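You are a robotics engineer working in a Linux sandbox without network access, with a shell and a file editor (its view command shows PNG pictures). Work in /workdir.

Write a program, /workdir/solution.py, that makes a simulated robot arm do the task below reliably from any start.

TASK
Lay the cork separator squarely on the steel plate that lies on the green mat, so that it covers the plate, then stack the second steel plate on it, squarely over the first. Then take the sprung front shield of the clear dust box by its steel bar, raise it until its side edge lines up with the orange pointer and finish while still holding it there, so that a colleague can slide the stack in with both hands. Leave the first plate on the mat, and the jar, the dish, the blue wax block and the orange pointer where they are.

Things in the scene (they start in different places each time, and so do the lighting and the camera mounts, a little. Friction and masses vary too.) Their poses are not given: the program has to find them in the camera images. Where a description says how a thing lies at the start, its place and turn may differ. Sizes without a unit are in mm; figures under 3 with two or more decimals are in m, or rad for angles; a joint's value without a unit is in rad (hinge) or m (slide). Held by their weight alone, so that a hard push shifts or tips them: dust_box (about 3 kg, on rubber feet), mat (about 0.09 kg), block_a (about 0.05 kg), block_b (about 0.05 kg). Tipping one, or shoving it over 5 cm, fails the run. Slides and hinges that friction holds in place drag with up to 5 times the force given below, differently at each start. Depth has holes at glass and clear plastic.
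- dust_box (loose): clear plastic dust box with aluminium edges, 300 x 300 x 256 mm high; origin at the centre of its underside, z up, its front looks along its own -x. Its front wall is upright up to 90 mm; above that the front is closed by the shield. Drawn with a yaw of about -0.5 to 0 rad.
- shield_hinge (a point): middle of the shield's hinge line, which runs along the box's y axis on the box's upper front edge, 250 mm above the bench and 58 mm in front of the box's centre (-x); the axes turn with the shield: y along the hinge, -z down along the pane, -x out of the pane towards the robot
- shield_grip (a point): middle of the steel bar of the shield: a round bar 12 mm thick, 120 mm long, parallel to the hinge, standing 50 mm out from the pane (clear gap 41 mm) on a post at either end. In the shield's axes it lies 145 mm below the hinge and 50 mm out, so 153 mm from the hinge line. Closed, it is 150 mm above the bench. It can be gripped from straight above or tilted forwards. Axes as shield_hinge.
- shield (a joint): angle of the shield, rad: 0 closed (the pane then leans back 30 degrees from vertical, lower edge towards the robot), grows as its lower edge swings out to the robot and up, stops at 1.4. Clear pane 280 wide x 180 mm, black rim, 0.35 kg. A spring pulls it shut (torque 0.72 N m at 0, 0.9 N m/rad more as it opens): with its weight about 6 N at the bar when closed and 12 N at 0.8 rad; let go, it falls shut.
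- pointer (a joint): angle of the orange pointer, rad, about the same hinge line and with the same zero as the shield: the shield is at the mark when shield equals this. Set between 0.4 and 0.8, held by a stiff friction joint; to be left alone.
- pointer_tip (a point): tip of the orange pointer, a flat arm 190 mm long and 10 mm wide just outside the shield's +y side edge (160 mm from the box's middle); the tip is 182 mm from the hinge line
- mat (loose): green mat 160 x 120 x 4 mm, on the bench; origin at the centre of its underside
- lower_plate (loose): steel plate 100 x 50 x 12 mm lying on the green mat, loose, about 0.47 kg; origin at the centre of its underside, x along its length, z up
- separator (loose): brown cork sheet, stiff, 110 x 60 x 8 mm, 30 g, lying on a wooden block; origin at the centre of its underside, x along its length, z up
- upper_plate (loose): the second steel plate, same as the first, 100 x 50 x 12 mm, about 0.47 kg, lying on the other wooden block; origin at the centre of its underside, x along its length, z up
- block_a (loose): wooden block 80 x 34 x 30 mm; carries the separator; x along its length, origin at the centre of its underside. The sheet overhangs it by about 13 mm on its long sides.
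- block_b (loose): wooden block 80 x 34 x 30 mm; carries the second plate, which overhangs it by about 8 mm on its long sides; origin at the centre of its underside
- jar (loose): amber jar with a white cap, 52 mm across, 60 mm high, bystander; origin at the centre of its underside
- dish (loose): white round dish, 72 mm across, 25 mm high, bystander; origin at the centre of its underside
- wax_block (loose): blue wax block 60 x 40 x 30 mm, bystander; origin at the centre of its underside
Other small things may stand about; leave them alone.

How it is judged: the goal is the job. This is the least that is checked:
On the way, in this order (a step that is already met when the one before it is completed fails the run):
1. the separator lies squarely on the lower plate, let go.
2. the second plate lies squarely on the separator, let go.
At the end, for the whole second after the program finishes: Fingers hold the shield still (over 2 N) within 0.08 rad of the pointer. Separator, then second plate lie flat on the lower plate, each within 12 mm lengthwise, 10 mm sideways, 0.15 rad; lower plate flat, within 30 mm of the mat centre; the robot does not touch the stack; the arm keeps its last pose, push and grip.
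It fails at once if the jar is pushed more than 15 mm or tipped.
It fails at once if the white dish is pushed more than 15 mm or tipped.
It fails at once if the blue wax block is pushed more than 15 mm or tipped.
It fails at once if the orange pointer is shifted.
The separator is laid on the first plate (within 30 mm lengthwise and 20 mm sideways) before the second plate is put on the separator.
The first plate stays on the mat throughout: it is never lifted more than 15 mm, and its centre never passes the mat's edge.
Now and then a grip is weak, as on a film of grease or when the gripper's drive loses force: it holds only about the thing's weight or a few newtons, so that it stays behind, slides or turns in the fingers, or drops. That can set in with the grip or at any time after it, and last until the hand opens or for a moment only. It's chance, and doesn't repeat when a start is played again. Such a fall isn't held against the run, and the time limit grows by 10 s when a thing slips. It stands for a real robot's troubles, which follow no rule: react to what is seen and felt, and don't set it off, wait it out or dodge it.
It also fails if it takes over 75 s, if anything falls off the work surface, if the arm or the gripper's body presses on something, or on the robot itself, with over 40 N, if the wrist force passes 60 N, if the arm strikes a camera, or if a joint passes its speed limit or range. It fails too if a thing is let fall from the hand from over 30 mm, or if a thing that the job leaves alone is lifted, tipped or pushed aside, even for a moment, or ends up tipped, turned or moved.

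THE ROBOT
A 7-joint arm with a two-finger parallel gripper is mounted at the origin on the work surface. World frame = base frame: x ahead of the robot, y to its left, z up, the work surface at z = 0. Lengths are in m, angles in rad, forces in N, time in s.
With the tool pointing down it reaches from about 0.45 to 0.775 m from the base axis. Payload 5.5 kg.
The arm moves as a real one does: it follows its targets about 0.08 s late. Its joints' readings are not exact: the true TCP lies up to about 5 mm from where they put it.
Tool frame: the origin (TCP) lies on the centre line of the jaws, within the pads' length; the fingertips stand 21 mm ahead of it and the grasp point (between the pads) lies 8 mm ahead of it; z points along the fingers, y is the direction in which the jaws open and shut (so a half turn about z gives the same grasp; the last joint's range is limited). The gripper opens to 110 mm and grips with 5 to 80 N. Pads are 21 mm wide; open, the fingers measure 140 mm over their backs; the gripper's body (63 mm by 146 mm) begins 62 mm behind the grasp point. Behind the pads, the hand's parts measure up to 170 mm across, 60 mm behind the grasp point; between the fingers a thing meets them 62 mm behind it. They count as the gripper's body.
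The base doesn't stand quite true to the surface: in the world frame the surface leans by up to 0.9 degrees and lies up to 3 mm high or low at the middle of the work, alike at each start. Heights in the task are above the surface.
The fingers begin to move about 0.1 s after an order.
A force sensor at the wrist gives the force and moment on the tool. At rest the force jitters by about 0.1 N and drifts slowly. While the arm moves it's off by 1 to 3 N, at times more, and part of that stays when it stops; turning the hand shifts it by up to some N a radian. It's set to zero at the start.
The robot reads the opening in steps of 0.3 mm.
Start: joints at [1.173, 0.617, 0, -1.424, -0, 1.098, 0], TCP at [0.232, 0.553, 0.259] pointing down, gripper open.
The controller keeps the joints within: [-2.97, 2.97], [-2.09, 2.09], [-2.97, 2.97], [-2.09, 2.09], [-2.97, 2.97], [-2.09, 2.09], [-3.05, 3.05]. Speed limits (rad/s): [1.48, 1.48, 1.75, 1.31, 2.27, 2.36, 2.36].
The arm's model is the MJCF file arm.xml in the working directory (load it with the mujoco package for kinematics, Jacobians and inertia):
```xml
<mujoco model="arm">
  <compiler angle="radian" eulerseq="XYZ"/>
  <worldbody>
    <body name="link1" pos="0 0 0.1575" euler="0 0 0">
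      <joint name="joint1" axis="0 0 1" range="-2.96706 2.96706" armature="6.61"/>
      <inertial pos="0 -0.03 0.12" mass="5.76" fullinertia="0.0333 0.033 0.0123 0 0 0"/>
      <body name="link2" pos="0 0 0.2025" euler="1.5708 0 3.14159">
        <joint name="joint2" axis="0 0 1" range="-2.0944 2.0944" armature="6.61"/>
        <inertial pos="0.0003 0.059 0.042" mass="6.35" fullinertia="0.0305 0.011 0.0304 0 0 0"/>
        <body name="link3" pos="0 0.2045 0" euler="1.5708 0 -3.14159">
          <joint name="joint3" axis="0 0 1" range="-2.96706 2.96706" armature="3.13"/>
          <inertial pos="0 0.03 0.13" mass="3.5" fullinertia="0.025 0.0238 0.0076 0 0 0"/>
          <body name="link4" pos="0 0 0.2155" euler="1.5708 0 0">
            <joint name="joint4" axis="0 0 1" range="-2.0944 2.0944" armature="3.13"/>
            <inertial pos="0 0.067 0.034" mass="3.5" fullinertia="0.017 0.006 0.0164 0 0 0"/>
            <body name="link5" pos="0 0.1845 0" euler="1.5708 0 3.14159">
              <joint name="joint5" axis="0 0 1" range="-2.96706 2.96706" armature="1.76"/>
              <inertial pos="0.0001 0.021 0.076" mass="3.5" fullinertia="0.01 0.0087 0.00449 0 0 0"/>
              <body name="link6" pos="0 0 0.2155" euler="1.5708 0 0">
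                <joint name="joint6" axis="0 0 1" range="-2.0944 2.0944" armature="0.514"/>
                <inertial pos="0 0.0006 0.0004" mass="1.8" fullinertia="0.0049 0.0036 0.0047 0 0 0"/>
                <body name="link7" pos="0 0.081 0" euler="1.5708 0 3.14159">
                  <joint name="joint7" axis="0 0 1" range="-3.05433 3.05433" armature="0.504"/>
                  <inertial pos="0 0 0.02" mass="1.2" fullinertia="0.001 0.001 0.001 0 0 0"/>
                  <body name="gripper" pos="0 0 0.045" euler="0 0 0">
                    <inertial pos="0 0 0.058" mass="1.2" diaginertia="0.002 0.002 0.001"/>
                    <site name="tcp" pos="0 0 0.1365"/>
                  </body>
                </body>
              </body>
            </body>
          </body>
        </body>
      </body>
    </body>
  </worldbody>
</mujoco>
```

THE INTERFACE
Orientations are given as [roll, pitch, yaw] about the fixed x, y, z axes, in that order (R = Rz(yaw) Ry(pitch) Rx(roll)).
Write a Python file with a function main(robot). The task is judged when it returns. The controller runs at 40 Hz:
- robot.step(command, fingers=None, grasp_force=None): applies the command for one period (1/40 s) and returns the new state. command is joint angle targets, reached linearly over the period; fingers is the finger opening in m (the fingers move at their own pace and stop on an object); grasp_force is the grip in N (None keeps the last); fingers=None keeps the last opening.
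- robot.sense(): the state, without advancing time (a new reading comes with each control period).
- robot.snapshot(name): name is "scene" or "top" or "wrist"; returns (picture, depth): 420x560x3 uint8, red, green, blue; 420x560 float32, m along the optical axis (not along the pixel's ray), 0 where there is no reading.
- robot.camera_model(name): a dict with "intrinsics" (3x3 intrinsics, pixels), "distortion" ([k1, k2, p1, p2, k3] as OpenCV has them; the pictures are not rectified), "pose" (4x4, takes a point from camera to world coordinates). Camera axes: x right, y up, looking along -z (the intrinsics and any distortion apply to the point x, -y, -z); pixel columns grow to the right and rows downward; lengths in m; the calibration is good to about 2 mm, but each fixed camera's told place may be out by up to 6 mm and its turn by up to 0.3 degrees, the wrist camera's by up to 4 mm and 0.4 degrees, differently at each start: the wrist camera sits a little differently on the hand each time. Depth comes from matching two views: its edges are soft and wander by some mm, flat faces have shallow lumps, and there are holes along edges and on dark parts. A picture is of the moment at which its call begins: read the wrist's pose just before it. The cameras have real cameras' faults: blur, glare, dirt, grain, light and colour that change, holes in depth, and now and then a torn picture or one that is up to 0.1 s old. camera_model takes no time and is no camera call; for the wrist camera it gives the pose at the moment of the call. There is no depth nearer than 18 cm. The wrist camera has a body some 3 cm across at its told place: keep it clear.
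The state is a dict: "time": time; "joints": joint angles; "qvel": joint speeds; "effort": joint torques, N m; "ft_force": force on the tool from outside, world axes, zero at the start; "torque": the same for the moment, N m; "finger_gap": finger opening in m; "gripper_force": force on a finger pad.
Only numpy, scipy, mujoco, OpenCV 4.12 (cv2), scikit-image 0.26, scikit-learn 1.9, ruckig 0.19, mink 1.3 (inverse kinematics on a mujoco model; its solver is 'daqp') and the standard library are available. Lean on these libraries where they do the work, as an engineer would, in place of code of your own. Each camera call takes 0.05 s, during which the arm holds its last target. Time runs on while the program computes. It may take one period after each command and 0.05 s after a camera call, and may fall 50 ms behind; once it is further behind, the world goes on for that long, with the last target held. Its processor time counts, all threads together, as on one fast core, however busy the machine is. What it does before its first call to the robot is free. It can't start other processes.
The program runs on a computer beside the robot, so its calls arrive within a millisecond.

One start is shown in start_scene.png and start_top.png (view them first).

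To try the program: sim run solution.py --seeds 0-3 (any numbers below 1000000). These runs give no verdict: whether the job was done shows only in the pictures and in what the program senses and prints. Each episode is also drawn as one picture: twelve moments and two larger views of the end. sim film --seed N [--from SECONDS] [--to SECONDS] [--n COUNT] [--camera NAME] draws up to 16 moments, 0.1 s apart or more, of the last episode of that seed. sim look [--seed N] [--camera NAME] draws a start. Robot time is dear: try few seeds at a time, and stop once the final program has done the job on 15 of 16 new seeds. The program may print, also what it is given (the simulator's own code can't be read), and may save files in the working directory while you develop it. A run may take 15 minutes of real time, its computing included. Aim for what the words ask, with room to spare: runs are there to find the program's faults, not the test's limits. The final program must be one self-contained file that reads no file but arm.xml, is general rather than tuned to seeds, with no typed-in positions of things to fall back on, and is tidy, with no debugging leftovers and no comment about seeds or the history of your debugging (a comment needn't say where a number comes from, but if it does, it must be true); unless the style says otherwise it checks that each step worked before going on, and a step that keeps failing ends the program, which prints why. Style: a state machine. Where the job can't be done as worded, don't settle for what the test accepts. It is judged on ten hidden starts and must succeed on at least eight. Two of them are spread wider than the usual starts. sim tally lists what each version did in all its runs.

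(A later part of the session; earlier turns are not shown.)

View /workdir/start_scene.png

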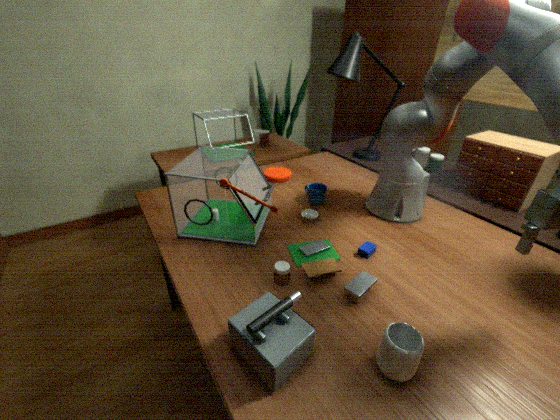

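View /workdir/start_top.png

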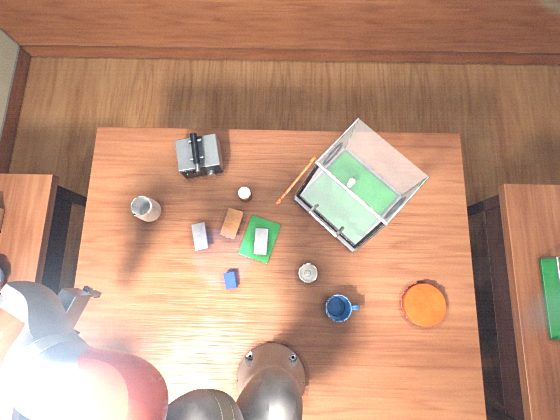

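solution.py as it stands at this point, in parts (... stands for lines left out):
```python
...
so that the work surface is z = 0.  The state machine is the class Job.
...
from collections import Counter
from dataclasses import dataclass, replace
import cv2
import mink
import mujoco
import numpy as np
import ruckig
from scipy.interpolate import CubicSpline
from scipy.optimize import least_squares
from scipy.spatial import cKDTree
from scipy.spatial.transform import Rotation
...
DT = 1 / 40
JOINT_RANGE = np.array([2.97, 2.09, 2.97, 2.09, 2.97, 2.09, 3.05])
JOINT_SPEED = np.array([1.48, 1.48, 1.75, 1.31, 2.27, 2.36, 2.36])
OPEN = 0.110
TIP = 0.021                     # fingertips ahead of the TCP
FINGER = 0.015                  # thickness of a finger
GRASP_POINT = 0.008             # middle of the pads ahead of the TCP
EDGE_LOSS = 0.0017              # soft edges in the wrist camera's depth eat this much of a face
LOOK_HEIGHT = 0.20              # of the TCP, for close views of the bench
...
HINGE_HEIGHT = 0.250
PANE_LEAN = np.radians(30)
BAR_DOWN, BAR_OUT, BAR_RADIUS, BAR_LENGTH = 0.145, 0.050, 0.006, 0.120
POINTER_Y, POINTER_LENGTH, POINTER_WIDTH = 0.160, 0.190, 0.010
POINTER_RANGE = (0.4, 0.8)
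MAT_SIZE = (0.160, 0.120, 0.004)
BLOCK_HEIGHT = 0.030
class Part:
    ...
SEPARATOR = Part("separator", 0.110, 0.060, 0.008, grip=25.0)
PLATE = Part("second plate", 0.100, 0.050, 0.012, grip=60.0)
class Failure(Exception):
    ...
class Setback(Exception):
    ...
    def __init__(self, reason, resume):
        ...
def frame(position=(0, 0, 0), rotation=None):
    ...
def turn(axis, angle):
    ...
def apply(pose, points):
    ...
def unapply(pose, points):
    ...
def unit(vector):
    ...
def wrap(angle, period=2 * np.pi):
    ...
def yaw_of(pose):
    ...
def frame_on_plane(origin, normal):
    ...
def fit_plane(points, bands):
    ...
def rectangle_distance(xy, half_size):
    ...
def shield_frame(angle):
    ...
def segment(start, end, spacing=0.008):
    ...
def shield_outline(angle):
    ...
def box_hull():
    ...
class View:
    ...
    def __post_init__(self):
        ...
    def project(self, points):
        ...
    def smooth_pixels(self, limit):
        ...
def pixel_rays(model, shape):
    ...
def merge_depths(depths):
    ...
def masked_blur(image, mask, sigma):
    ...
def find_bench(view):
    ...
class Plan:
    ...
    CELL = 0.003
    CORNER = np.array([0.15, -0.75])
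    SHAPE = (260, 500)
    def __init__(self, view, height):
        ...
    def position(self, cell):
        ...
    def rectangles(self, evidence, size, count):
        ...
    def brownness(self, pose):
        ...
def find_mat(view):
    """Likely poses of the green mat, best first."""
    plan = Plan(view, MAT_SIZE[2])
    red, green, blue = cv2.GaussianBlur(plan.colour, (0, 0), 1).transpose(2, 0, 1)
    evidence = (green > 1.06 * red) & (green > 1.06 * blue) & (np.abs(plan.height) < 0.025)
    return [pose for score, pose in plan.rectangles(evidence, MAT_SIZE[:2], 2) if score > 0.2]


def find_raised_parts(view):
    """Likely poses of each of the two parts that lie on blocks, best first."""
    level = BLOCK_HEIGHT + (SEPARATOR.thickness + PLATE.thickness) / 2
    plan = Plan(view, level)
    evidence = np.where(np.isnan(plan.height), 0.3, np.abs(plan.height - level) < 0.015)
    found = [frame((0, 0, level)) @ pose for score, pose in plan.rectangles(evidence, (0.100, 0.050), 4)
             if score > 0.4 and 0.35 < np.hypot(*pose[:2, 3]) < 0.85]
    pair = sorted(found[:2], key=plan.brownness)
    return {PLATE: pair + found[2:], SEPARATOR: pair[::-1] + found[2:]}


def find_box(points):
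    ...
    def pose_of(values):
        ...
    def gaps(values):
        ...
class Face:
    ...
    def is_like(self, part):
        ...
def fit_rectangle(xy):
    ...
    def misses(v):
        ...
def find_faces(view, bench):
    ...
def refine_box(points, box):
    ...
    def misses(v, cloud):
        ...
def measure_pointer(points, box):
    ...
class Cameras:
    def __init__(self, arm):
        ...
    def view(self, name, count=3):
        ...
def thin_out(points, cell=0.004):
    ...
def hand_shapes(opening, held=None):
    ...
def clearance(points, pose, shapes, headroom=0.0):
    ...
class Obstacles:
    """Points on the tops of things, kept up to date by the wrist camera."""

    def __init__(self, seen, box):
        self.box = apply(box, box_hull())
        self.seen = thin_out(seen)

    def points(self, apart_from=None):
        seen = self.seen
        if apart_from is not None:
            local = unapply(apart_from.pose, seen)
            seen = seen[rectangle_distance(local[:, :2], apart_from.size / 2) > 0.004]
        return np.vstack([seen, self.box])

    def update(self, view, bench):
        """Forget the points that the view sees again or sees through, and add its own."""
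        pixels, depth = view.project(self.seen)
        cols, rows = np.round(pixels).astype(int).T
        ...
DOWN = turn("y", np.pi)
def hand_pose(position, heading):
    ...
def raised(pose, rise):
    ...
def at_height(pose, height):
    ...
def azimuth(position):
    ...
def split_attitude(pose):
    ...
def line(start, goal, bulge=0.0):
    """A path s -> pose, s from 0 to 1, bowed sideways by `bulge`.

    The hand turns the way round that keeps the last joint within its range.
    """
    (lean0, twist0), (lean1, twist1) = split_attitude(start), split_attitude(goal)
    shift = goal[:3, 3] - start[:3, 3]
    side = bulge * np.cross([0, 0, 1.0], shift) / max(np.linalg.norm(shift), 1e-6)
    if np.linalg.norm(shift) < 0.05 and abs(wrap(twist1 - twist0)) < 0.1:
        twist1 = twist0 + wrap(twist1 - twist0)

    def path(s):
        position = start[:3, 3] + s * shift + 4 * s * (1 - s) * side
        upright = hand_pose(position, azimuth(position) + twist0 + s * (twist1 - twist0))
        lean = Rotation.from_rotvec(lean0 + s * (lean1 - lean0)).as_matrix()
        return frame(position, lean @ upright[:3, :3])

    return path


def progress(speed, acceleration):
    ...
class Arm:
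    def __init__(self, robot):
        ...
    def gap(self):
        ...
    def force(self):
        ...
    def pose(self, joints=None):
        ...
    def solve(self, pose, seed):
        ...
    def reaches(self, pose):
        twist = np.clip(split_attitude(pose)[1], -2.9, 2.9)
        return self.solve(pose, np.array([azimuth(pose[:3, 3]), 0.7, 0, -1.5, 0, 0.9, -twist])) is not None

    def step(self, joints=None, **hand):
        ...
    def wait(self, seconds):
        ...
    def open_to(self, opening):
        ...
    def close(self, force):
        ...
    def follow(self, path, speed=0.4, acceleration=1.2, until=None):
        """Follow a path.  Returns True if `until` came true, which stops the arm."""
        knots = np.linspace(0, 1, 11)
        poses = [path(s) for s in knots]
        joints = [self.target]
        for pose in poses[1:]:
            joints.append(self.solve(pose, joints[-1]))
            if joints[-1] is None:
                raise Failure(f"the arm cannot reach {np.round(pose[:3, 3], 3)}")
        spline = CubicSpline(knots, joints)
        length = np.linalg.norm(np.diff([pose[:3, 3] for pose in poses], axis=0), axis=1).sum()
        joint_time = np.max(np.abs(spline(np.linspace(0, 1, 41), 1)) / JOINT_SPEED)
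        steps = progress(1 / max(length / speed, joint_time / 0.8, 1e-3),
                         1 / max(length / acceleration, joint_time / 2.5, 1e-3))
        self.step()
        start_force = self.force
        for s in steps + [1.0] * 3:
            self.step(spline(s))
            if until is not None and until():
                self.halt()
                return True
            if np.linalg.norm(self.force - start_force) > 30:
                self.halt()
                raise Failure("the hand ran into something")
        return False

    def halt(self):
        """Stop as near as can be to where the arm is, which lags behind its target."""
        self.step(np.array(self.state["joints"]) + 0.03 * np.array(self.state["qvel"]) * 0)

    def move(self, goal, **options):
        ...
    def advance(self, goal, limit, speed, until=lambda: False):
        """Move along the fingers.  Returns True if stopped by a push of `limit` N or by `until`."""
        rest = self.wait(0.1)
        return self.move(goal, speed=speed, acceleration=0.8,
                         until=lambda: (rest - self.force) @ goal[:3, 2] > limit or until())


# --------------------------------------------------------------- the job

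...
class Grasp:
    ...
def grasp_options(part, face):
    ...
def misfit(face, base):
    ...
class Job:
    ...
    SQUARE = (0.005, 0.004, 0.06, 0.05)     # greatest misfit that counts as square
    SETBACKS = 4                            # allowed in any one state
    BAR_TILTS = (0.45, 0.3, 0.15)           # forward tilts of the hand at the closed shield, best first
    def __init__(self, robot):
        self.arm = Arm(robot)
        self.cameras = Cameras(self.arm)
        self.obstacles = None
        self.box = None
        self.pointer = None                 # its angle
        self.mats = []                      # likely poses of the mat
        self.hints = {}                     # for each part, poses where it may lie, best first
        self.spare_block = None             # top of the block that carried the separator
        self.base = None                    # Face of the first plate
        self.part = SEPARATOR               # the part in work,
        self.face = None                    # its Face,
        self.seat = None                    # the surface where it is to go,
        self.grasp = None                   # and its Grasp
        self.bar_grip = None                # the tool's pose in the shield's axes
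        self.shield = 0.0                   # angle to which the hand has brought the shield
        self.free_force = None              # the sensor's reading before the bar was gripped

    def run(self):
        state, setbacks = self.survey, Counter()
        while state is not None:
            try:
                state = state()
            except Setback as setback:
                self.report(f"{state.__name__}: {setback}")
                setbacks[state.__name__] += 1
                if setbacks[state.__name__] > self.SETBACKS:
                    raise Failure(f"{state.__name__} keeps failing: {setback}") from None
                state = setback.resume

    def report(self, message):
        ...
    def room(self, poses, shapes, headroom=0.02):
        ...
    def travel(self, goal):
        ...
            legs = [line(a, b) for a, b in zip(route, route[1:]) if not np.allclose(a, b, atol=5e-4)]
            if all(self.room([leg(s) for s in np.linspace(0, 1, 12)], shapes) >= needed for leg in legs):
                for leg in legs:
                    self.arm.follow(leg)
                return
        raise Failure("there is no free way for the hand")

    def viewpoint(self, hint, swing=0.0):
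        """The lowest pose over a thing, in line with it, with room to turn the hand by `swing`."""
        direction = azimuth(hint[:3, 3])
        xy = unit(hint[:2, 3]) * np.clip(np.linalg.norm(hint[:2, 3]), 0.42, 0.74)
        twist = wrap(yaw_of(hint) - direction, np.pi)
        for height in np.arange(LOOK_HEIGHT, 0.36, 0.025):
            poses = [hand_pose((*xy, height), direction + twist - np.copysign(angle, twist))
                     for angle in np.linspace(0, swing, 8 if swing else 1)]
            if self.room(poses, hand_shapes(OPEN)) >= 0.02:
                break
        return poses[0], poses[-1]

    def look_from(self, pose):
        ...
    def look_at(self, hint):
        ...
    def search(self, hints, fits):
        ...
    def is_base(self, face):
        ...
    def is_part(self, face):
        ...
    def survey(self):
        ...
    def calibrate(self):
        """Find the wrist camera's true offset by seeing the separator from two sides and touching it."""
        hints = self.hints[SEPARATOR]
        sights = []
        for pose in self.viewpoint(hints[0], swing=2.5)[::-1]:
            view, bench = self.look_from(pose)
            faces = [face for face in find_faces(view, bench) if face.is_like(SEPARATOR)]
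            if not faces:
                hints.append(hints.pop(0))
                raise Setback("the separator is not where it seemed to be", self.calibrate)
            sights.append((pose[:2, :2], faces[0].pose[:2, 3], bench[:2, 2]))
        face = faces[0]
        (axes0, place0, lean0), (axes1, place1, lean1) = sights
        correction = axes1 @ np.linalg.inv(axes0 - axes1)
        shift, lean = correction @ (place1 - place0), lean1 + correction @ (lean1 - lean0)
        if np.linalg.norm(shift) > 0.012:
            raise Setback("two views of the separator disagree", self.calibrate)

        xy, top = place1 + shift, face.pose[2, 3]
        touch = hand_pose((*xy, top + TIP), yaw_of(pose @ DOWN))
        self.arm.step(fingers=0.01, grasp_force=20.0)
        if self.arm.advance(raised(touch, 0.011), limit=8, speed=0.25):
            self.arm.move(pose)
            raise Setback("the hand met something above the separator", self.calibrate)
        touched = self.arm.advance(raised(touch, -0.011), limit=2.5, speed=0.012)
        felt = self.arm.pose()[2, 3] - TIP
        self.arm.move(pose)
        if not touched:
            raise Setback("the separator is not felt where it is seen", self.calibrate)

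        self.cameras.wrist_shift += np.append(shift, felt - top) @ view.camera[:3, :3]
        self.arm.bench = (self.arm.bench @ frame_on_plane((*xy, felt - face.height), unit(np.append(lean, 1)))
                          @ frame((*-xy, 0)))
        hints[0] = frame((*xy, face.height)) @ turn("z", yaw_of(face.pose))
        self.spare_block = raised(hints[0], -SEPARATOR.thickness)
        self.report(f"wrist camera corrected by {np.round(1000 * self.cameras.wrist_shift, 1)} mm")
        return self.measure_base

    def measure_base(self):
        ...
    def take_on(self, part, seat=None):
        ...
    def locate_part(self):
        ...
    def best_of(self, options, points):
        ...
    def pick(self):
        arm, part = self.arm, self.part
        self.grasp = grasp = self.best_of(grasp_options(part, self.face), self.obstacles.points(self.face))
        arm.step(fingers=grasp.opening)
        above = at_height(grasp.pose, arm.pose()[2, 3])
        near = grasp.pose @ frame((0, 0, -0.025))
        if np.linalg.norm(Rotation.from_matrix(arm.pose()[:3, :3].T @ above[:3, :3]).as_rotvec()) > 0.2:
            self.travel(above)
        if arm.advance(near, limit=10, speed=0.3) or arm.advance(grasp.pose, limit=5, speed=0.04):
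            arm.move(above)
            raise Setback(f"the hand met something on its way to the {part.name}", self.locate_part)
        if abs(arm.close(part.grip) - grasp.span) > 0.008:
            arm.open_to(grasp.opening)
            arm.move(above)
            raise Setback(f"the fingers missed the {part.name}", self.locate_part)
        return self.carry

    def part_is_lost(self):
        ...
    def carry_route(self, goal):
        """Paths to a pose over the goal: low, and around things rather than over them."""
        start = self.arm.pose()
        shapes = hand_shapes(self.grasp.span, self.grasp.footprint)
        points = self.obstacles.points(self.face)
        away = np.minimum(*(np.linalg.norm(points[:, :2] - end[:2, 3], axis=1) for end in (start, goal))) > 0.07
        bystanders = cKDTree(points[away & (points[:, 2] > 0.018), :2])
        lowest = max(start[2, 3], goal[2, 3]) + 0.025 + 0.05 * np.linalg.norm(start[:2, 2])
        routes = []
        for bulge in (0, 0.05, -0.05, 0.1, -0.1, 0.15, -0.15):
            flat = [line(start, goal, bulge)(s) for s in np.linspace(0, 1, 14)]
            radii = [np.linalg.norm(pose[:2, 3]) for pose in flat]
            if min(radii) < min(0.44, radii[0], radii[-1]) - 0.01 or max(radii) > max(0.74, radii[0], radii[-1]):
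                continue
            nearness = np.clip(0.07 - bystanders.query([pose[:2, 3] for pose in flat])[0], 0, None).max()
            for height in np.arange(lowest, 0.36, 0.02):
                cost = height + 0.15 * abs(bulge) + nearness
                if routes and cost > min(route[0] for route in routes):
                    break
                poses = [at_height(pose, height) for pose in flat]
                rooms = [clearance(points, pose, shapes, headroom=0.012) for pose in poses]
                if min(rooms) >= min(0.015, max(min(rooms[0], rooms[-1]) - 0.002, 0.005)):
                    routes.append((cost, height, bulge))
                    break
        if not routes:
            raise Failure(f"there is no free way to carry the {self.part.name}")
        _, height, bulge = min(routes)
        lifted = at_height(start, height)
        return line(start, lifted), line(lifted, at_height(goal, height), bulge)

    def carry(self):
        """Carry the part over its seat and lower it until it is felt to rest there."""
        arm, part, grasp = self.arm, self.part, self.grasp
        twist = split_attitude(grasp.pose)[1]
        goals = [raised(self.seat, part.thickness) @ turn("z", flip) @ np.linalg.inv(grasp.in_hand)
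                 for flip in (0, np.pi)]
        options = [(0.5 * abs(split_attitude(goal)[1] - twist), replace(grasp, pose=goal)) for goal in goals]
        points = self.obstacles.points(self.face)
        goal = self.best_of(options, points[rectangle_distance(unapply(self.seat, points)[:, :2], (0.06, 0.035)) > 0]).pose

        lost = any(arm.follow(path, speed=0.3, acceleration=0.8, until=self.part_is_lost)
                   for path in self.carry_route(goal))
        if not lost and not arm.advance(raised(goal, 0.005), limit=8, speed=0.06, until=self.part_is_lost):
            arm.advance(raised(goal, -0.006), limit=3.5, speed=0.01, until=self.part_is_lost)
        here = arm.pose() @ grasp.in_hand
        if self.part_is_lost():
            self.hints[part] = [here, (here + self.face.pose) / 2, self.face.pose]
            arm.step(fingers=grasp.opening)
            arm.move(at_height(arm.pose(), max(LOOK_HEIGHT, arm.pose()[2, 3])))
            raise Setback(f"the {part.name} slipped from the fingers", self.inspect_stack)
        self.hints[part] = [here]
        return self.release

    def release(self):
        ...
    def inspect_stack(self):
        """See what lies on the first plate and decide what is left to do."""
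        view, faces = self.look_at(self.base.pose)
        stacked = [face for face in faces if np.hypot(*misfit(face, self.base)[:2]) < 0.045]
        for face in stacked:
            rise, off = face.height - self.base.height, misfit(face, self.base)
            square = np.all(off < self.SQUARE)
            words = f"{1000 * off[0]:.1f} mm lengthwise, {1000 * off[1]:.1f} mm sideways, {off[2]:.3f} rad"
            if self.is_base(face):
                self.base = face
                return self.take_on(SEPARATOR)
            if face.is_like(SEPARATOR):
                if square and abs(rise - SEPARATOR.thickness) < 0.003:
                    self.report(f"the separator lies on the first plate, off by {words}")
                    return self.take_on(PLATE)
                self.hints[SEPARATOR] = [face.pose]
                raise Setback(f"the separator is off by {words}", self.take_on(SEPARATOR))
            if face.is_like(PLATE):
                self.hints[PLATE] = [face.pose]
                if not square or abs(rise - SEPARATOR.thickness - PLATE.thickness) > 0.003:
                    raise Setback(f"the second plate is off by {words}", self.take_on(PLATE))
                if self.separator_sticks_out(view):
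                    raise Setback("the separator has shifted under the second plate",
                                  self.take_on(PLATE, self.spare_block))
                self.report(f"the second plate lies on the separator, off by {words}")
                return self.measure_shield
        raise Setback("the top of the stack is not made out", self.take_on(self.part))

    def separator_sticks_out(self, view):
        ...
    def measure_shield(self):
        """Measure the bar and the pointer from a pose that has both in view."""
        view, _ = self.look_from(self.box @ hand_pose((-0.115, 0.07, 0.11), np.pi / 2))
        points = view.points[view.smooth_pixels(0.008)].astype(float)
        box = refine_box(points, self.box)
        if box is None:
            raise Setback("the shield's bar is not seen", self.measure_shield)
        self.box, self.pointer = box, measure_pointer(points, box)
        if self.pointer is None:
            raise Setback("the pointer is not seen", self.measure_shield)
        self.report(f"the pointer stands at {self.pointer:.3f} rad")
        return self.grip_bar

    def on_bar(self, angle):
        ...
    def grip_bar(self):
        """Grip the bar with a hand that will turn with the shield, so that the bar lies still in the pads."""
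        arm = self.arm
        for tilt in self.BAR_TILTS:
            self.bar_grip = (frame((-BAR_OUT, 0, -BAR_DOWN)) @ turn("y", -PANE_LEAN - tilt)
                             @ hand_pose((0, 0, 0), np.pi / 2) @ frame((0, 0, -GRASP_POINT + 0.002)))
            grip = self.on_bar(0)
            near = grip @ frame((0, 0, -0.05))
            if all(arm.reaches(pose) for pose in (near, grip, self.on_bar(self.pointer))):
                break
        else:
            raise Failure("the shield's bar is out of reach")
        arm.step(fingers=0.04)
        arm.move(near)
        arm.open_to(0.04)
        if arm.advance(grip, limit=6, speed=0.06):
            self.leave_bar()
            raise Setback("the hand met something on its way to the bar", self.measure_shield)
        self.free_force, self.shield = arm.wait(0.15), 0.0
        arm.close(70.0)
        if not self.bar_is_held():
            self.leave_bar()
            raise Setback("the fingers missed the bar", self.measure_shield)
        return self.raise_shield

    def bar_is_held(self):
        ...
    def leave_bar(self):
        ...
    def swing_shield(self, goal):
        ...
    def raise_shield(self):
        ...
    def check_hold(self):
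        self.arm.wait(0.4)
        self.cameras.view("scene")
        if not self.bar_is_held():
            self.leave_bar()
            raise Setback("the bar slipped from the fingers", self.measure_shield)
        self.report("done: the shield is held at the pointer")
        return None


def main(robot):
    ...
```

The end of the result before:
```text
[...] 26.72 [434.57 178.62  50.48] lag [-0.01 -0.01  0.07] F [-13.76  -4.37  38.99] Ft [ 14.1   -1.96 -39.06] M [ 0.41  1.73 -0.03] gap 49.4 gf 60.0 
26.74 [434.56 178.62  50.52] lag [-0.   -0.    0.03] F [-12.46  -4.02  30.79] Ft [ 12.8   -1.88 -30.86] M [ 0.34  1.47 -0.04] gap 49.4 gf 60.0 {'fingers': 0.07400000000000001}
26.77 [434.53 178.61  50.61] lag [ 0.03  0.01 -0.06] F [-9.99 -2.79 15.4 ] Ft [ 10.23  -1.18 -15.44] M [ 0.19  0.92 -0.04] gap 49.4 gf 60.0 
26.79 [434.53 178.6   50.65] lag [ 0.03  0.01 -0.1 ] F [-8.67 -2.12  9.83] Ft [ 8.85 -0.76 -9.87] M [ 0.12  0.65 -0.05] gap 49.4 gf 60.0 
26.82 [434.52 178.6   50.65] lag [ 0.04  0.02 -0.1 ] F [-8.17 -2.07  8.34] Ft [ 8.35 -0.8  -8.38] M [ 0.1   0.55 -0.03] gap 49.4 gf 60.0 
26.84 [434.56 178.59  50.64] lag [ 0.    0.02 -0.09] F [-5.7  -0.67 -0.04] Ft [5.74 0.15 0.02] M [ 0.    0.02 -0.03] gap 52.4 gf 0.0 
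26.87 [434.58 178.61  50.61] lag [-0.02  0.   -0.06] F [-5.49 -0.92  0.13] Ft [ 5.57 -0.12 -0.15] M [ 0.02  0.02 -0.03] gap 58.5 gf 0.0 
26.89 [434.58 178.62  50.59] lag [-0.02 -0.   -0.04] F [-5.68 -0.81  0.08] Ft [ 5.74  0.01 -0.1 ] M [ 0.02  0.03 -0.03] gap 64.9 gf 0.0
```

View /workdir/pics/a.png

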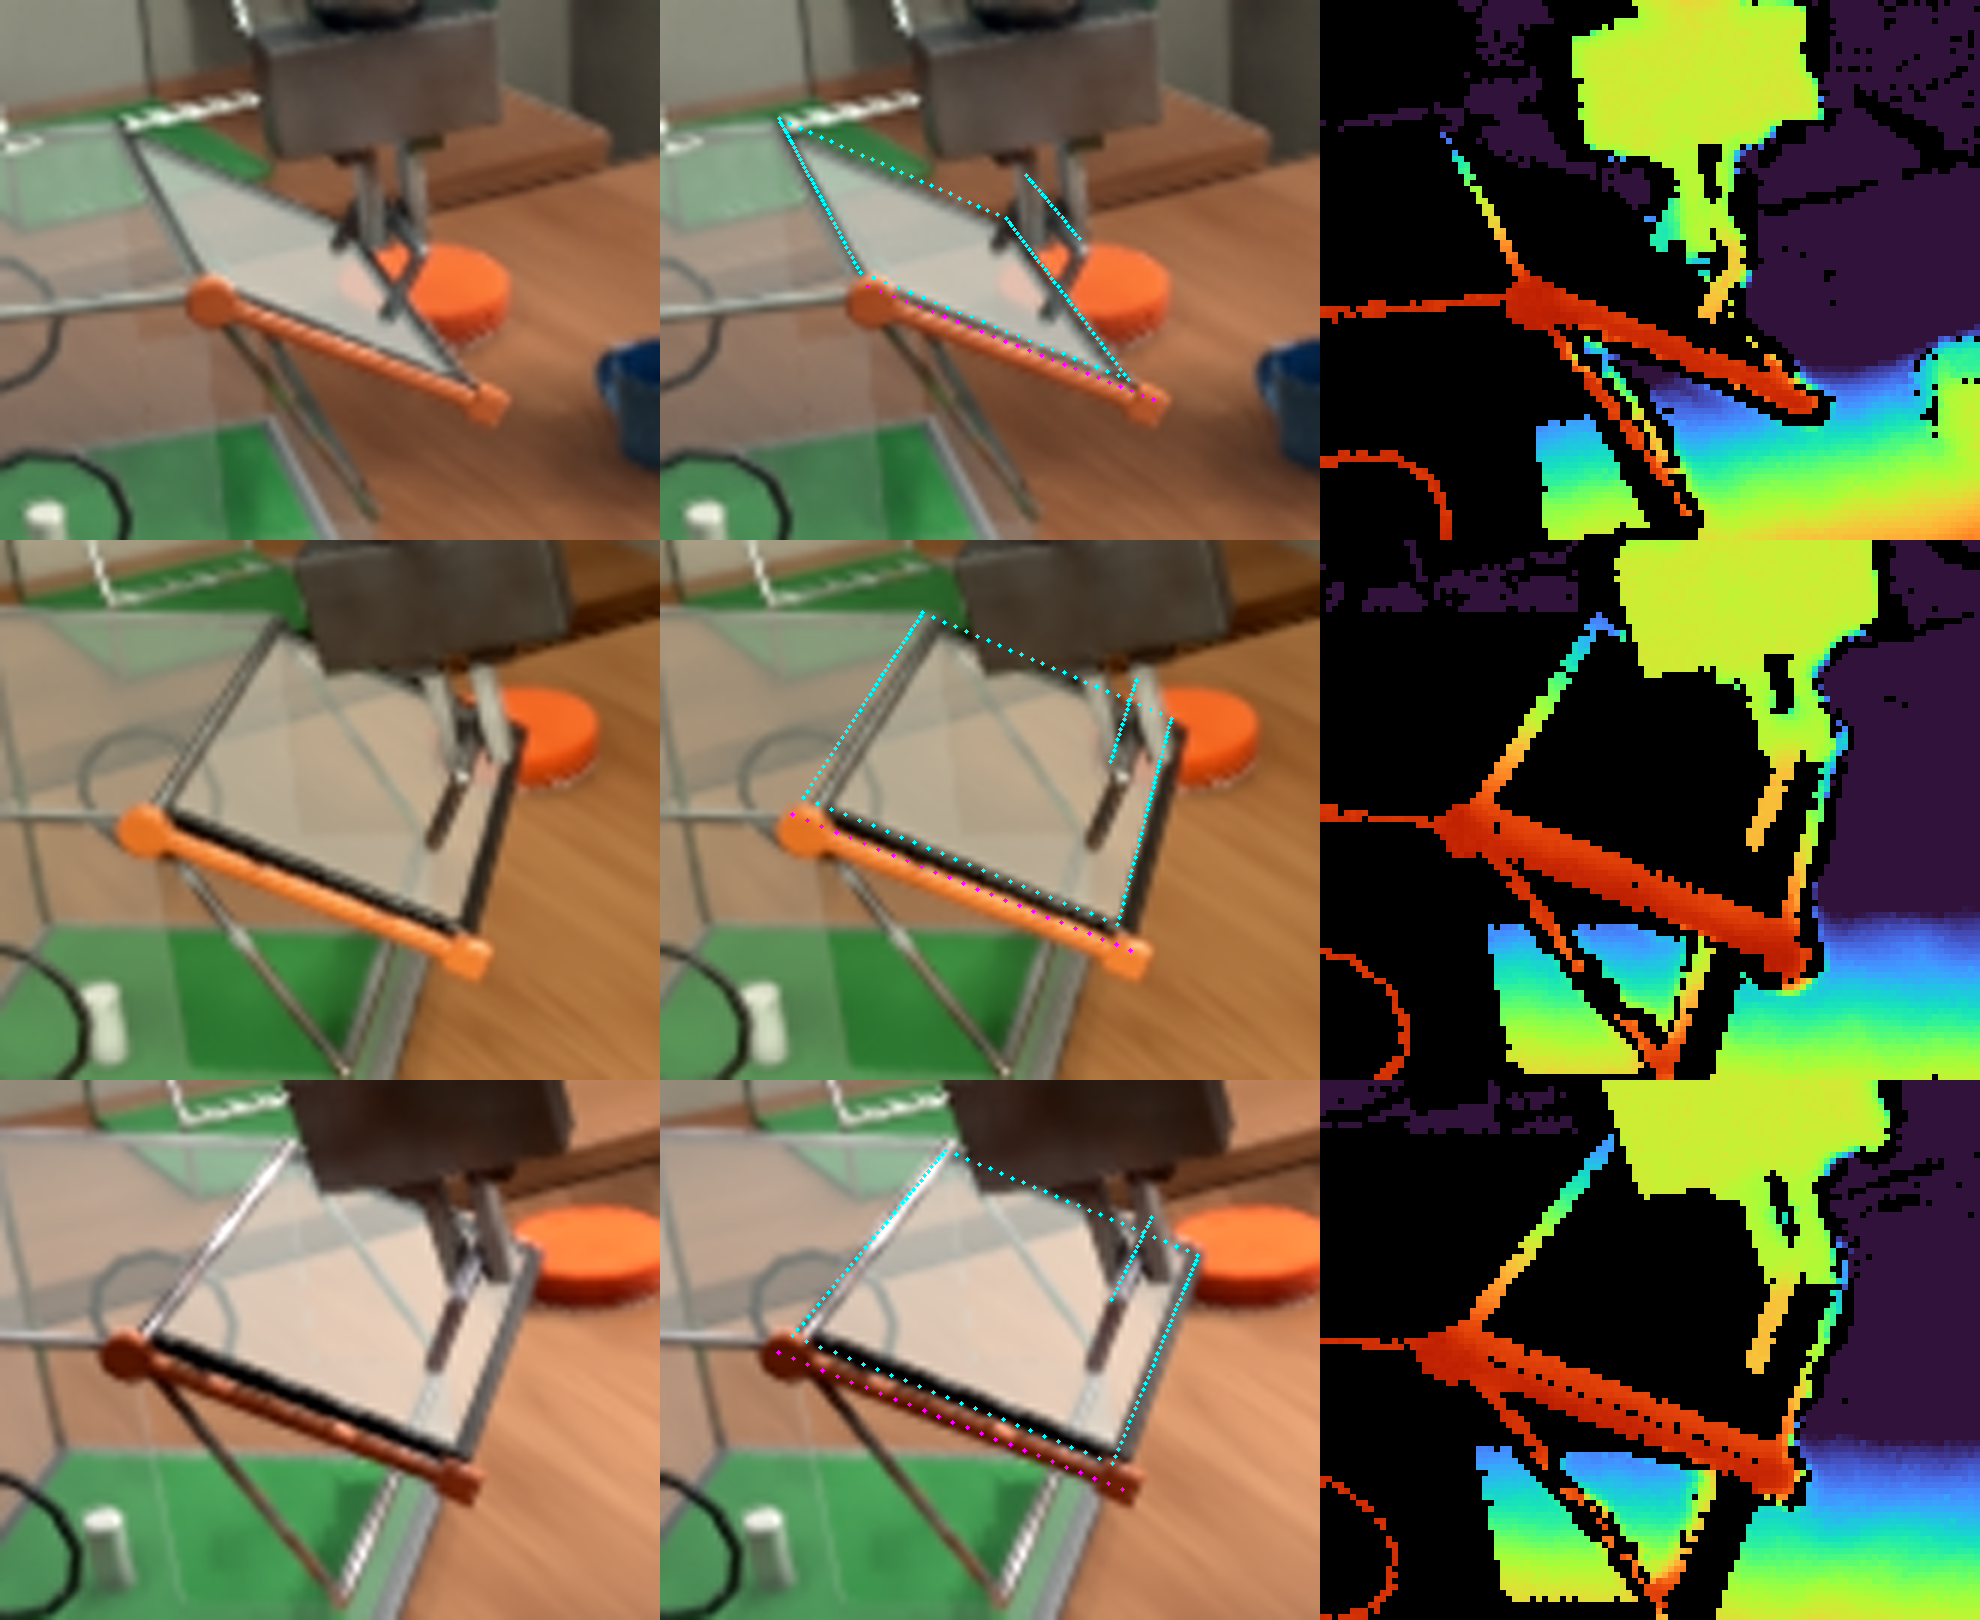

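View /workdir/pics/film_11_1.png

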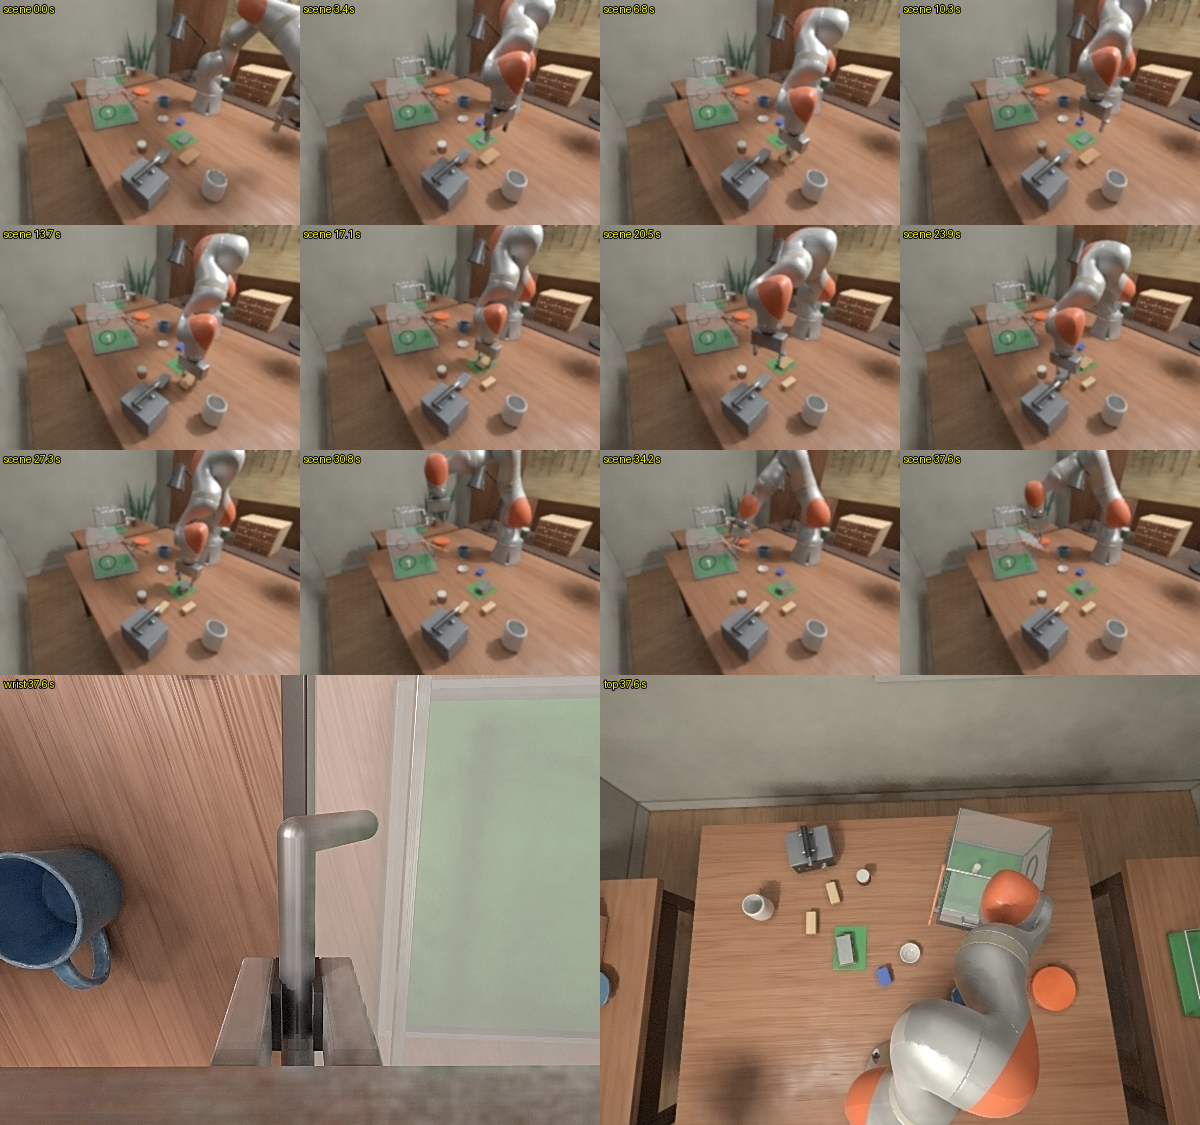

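```bash
cd /workdir; python - <<'E'
s=open('solution.py').read()
def rep(a,b):
    global s
    assert s.count(a)==1,(s.count(a),a)
    s=s.replace(a,b)
rep("grip=25.0","grip=15.0"); rep("grip=60.0","grip=40.0")
rep('''    if np.linalg.norm(shift) < 0.05 and abs(wrap(twist1 - twist0)) < 0.1:
        twist1 = twist0 + wrap(twist1 - twist0)
''','')
rep('''        twist = np.clip(split_attitude(pose)[1], -2.9, 2.9)
        return self.solve(pose, np.array([azimuth(pose[:3, 3]), 0.7, 0, -1.5, 0, 0.9, -twist])) is not None
''','''        twist = split_attitude(pose)[1]
        seed = np.array([azimuth(pose[:3, 3]), 0.7, 0, -1.5, 0, 0.9, -twist])
        return abs(twist) < JOINT_RANGE[6] - 0.06 and self.solve(pose, seed) is not None
''')
rep('''        """Follow a path.  Returns True if `until` came true, which stops the arm."""''','''        """Follow a path.  Returns True if `until` came true, which ends the move there."""''')
rep('''            if until is not None and until():
                self.halt()
                return True''','''            if until is not None and until():
                return True''')
rep('''        self.step(np.array(self.state["joints"]) + 0.03 * np.array(self.state["qvel"]) * 0)
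''','''        self.step(np.array(self.state["joints"]))
        self.wait(0.15)
''')
rep('''        rest = self.wait(0.1)
        return self.move(goal, speed=speed, acceleration=0.8,
                         until=lambda: (rest - self.force) @ goal[:3, 2] > limit or until())
''','''        rest = self.wait(0.1)
        stopped = self.move(goal, speed=speed, acceleration=0.8,
                            until=lambda: (rest - self.force) @ goal[:3, 2] > limit or until())
        if stopped:
            self.halt()
        return stopped
''')
rep("raised(touch, 0.011), limit=8","raised(touch, 0.010), limit=8")
rep("raised(touch, -0.011), limit=2.5, speed=0.012","raised(touch, -0.010), limit=2.5, speed=0.006")
rep('''        if np.linalg.norm(Rotation.from_matrix(arm.pose()[:3, :3].T @ above[:3, :3]).as_rotvec()) > 0.2:
            self.travel(above)
        if arm.advance(near, limit=10, speed=0.3) or arm.advance(grasp.pose, limit=5, speed=0.04):
''','''        leaning = np.linalg.norm(self.face.pose[:2, 2]) > 0.05
        self.travel(above)
        if (arm.advance(near, limit=10, speed=0.3)
                or arm.advance(grasp.pose, limit=4, speed=0.012 if leaning else 0.035)):
''')
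rep('''        above = at_height(grasp.pose, arm.pose()[2, 3])
        near = grasp.pose @ frame((0, 0, -0.025))
''','''        near = grasp.pose @ frame((0, 0, -0.022))
        above = at_height(near, arm.pose()[2, 3])
''')
rep('''        points = self.obstacles.points(self.face)
        goal = self.best_of(options, points[rectangle_distance(unapply(self.seat, points)[:, :2], (0.06, 0.035)) > 0]).pose

        lost = any(arm.follow(path, speed=0.3, acceleration=0.8, until=self.part_is_lost)
                   for path in self.carry_route(goal))
        if not lost and not arm.advance(raised(goal, 0.005), limit=8, speed=0.06, until=self.part_is_lost):
            arm.advance(raised(goal, -0.006), limit=3.5, speed=0.01, until=self.part_is_lost)
        here = arm.pose() @ grasp.in_hand
''','''        goal = self.best_of(options, self.obstacles.points(self.face, replace(self.face, pose=self.seat))).pose

        if not any(arm.follow(path, speed=0.25, acceleration=0.8, until=self.part_is_lost)
                   for path in self.carry_route(goal)):
            # Slowly over the last stretch: the part may have slid down in the fingers.
            for rise, limit, speed in ((0.011, 6, 0.06), (0.002, 3.5, 0.010), (-0.004, 3, 0.004)):
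                if arm.advance(raised(goal, rise), limit, speed, until=self.part_is_lost):
                    break
        here = arm.pose() @ grasp.in_hand
''')
rep('''    def points(self, apart_from=None):
        seen = self.seen
        if apart_from is not None:
            local = unapply(apart_from.pose, seen)
            seen = seen[rectangle_distance(local[:, :2], apart_from.size / 2) > 0.004]
''','''    def points(self, *apart_from):
        """All points but those on the given faces."""
        seen = self.seen
        for face in apart_from:
            seen = seen[rectangle_distance(unapply(face.pose, seen)[:, :2], face.size / 2) > 0.004]
''')
rep('''            self.hints[part] = [here, (here + self.face.pose) / 2, self.face.pose]
            arm.step(fingers=grasp.opening)
''','''            self.hints[part] = [here, line(self.face.pose @ DOWN, here @ DOWN)(0.5) @ DOWN, self.face.pose]
''')
rep('''            self.hints[part] = [here, line(self.face.pose @ DOWN, here @ DOWN)(0.5) @ DOWN, self.face.pose]
''','''            midway = frame((here[:3, 3] + self.face.pose[:3, 3]) / 2, here[:3, :3])
            self.hints[part] = [here, midway, self.face.pose]
''')
# looking from a little to one side after a miss
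rep('''        self.free_force = None              # the sensor's reading before the bar was gripped
''','''        self.free_force = None              # the sensor's reading before the bar was gripped
        self.misses = 0                     # looks in a row that did not find what they looked for
''')
rep('''                state = state()
            except Setback as setback:
''','''                state = state()
                self.misses = 0
            except Setback as setback:
                self.misses = self.misses + 1 if setback.resume == state else 0
''')
rep('''    def viewpoint(self, hint, swing=0.0):''','''    def aside(self):
        """A shift of the viewpoint after a miss, so that glare and dirt fall elsewhere."""
        return (turn("z", 2.2 * self.misses) @ frame((0.025 * bool(self.misses), 0, 0)))[:3, 3]

    def viewpoint(self, hint, swing=0.0):''')
rep('''0.42, 0.74)
        twist''','''0.44, 0.73) + self.aside()[:2]
        twist''')
rep('''        raise Setback("the top of the stack is not made out", self.take_on(self.part))
''','''        raise Setback("the top of the stack is not made out",
                      self.take_on(self.part) if self.misses else self.inspect_stack)
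''')
rep('''self.look_from(self.box @ hand_pose((-0.115, 0.07, 0.11), np.pi / 2))''','''self.look_from(frame(self.aside()) @ self.box @ hand_pose((-0.115, 0.07, 0.11), np.pi / 2))''')
rep('''frame((-BAR_OUT, 0, -BAR_DOWN)) @ turn''','''frame((-BAR_OUT, self.BAR_OFFSET, -BAR_DOWN)) @ turn''')
rep('''best first

    def __init__''','''best first
    BAR_OFFSET = 0.025                      # along the bar, so that the wrist camera sees the rim past its end

    def __init__''')
rep('''        arm.move(near)
        arm.open_to(0.04)
        if arm.advance(grip, limit=6, speed=0.06):''','''        arm.move(near)
        arm.open_to(0.04)
        if arm.advance(grip, limit=5, speed=0.04):''')
rep('''        self.arm.wait(0.4)
        self.cameras.view("scene")
''','''        self.arm.wait(0.4)
        self.cameras.view("wrist")
''')
open('solution.py','w').write(s)
s=open('dev/log.py').read()
s=s.replace("    finally:\n","    finally:\n        job.cameras.view('scene',1)\n")
s=s.replace("    if patch:","""    ob=job.best_of
    def best_of(options,points):
        g=ob(options,points); sh=S.hand_shapes(g.opening)
        print('   grasp: room fingers %.3f rest %.3f twist %.2f span %.2f open %.3f off %.3f size %s lean %.3f'%(S.clearance(points,g.pose,sh[:2]),S.clearance(points,g.pose,sh[2:]),S.split_attitude(g.pose)[1],g.span,g.opening,g.in_hand[0,3],job.face.size,np.linalg.norm(job.face.pose[:2,2]))); return g
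    job.best_of=best_of
    if patch:""")
open('dev/log.py','w').write(s)
E
sim run dev/log.py --seeds 3,5 || sim run dev/log.py --seeds 3
```

```text
seed 3: ran (42.84 s, 0.34 s of it while the program computed)
  peaks (forces smoothed over 0.04 s; joint_speed as a share of its limit): {'wrist_N': 10.59, 'joint_speed': 0.8}
  printed:
    [  9.1 s] wrist camera corrected by [-0.2 -0.8 -3.1] mm
       grasp: room fingers 0.050 rest 0.050 twist -0.97 span 0.06 open 0.084 off 0.000 size [0.1082 0.0588] lean 0.009
       grasp: room fingers 0.050 rest 0.050 twist 0.34 span 0.06 open 0.084 off 0.000 size [0.1082 0.0588] lean 0.009
    [ 22.9 s] the separator lies on the first plate, off by 0.1 mm lengthwise, 0.1 mm sideways, 0.003 rad
       grasp: room fingers 0.047 rest 0.013 twist -0.96 span 0.05 open 0.074 off 0.000 size [0.099  0.0491] lean 0.006
       grasp: room fingers 0.042 rest 0.050 twist 0.34 span 0.05 open 0.074 off 0.000 size [0.099  0.0491] lean 0.006
    [ 34.1 s] the second plate lies on the separator, off by 0.1 mm lengthwise, 0.1 mm sideways, 0.005 rad
    [ 35.8 s] the pointer stands at 0.425 rad
    [ 41.3 s] done: the shield is held at the pointer
    34016 survey@0.0 calibrate@0.0 measure_base@9.1 locate_part@11.6 pick@13.3 carry@16.4 release@21.2 inspect_stack@22.5 locate_part@22.9 pick@24.6 carry@27.7 release@32.5 inspect_stack@33.6 measure_shield@34.1 grip_bar@35.8 raise_shield@39.1 check_hold@40.9
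seed 5: ran (48.57 s, 0.57 s of it while the program computed)
  peaks (forces smoothed over 0.04 s; joint_speed as a share of its limit): {'wrist_N': 10.4, 'joint_speed': 0.8}
  printed:
    [  8.5 s] wrist camera corrected by [-1.6 -4.6  0.7] mm
       grasp: room fingers 0.050 rest 0.050 twist -0.53 span 0.06 open 0.084 off 0.000 size [0.1092 0.059 ] lean 0.002
       grasp: room fingers 0.027 rest -0.003 twist -0.57 span 0.06 open 0.084 off 0.000 size [0.1092 0.059 ] lean 0.002
    [ 24.9 s] the separator lies on the first plate, off by 0.2 mm lengthwise, 0.4 mm sideways, 0.007 rad
       grasp: room fingers 0.050 rest 0.050 twist -0.84 span 0.05 open 0.074 off 0.000 size [0.0997 0.0486] lean 0.002
       grasp: room fingers 0.031 rest -0.003 twist -0.57 span 0.05 open 0.074 off 0.000 size [0.0997 0.0486] lean 0.002
    [ 39.7 s] the second plate lies on the separator, off by 0.0 mm lengthwise, 0.1 mm sideways, 0.003 rad
    [ 41.5 s] the pointer stands at 0.409 rad
    [ 47.1 s] done: the shield is held at the pointer
    32562 survey@0.0 calibrate@0.0 measure_base@8.5 locate_part@10.1 pick@11.8 carry@14.9 release@22.7 inspect_stack@23.9 locate_part@24.9 pick@26.7 carry@29.7 release@37.5 inspect_stack@38.7 measure_shield@39.7 grip_bar@41.5 raise_shield@44.8 check_hold@46.7
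seed 3 drawn, picture: /workdir/pics/film_13_3.png
seed 5 drawn, picture: /workdir/pics/film_13_5.png
2 run
```

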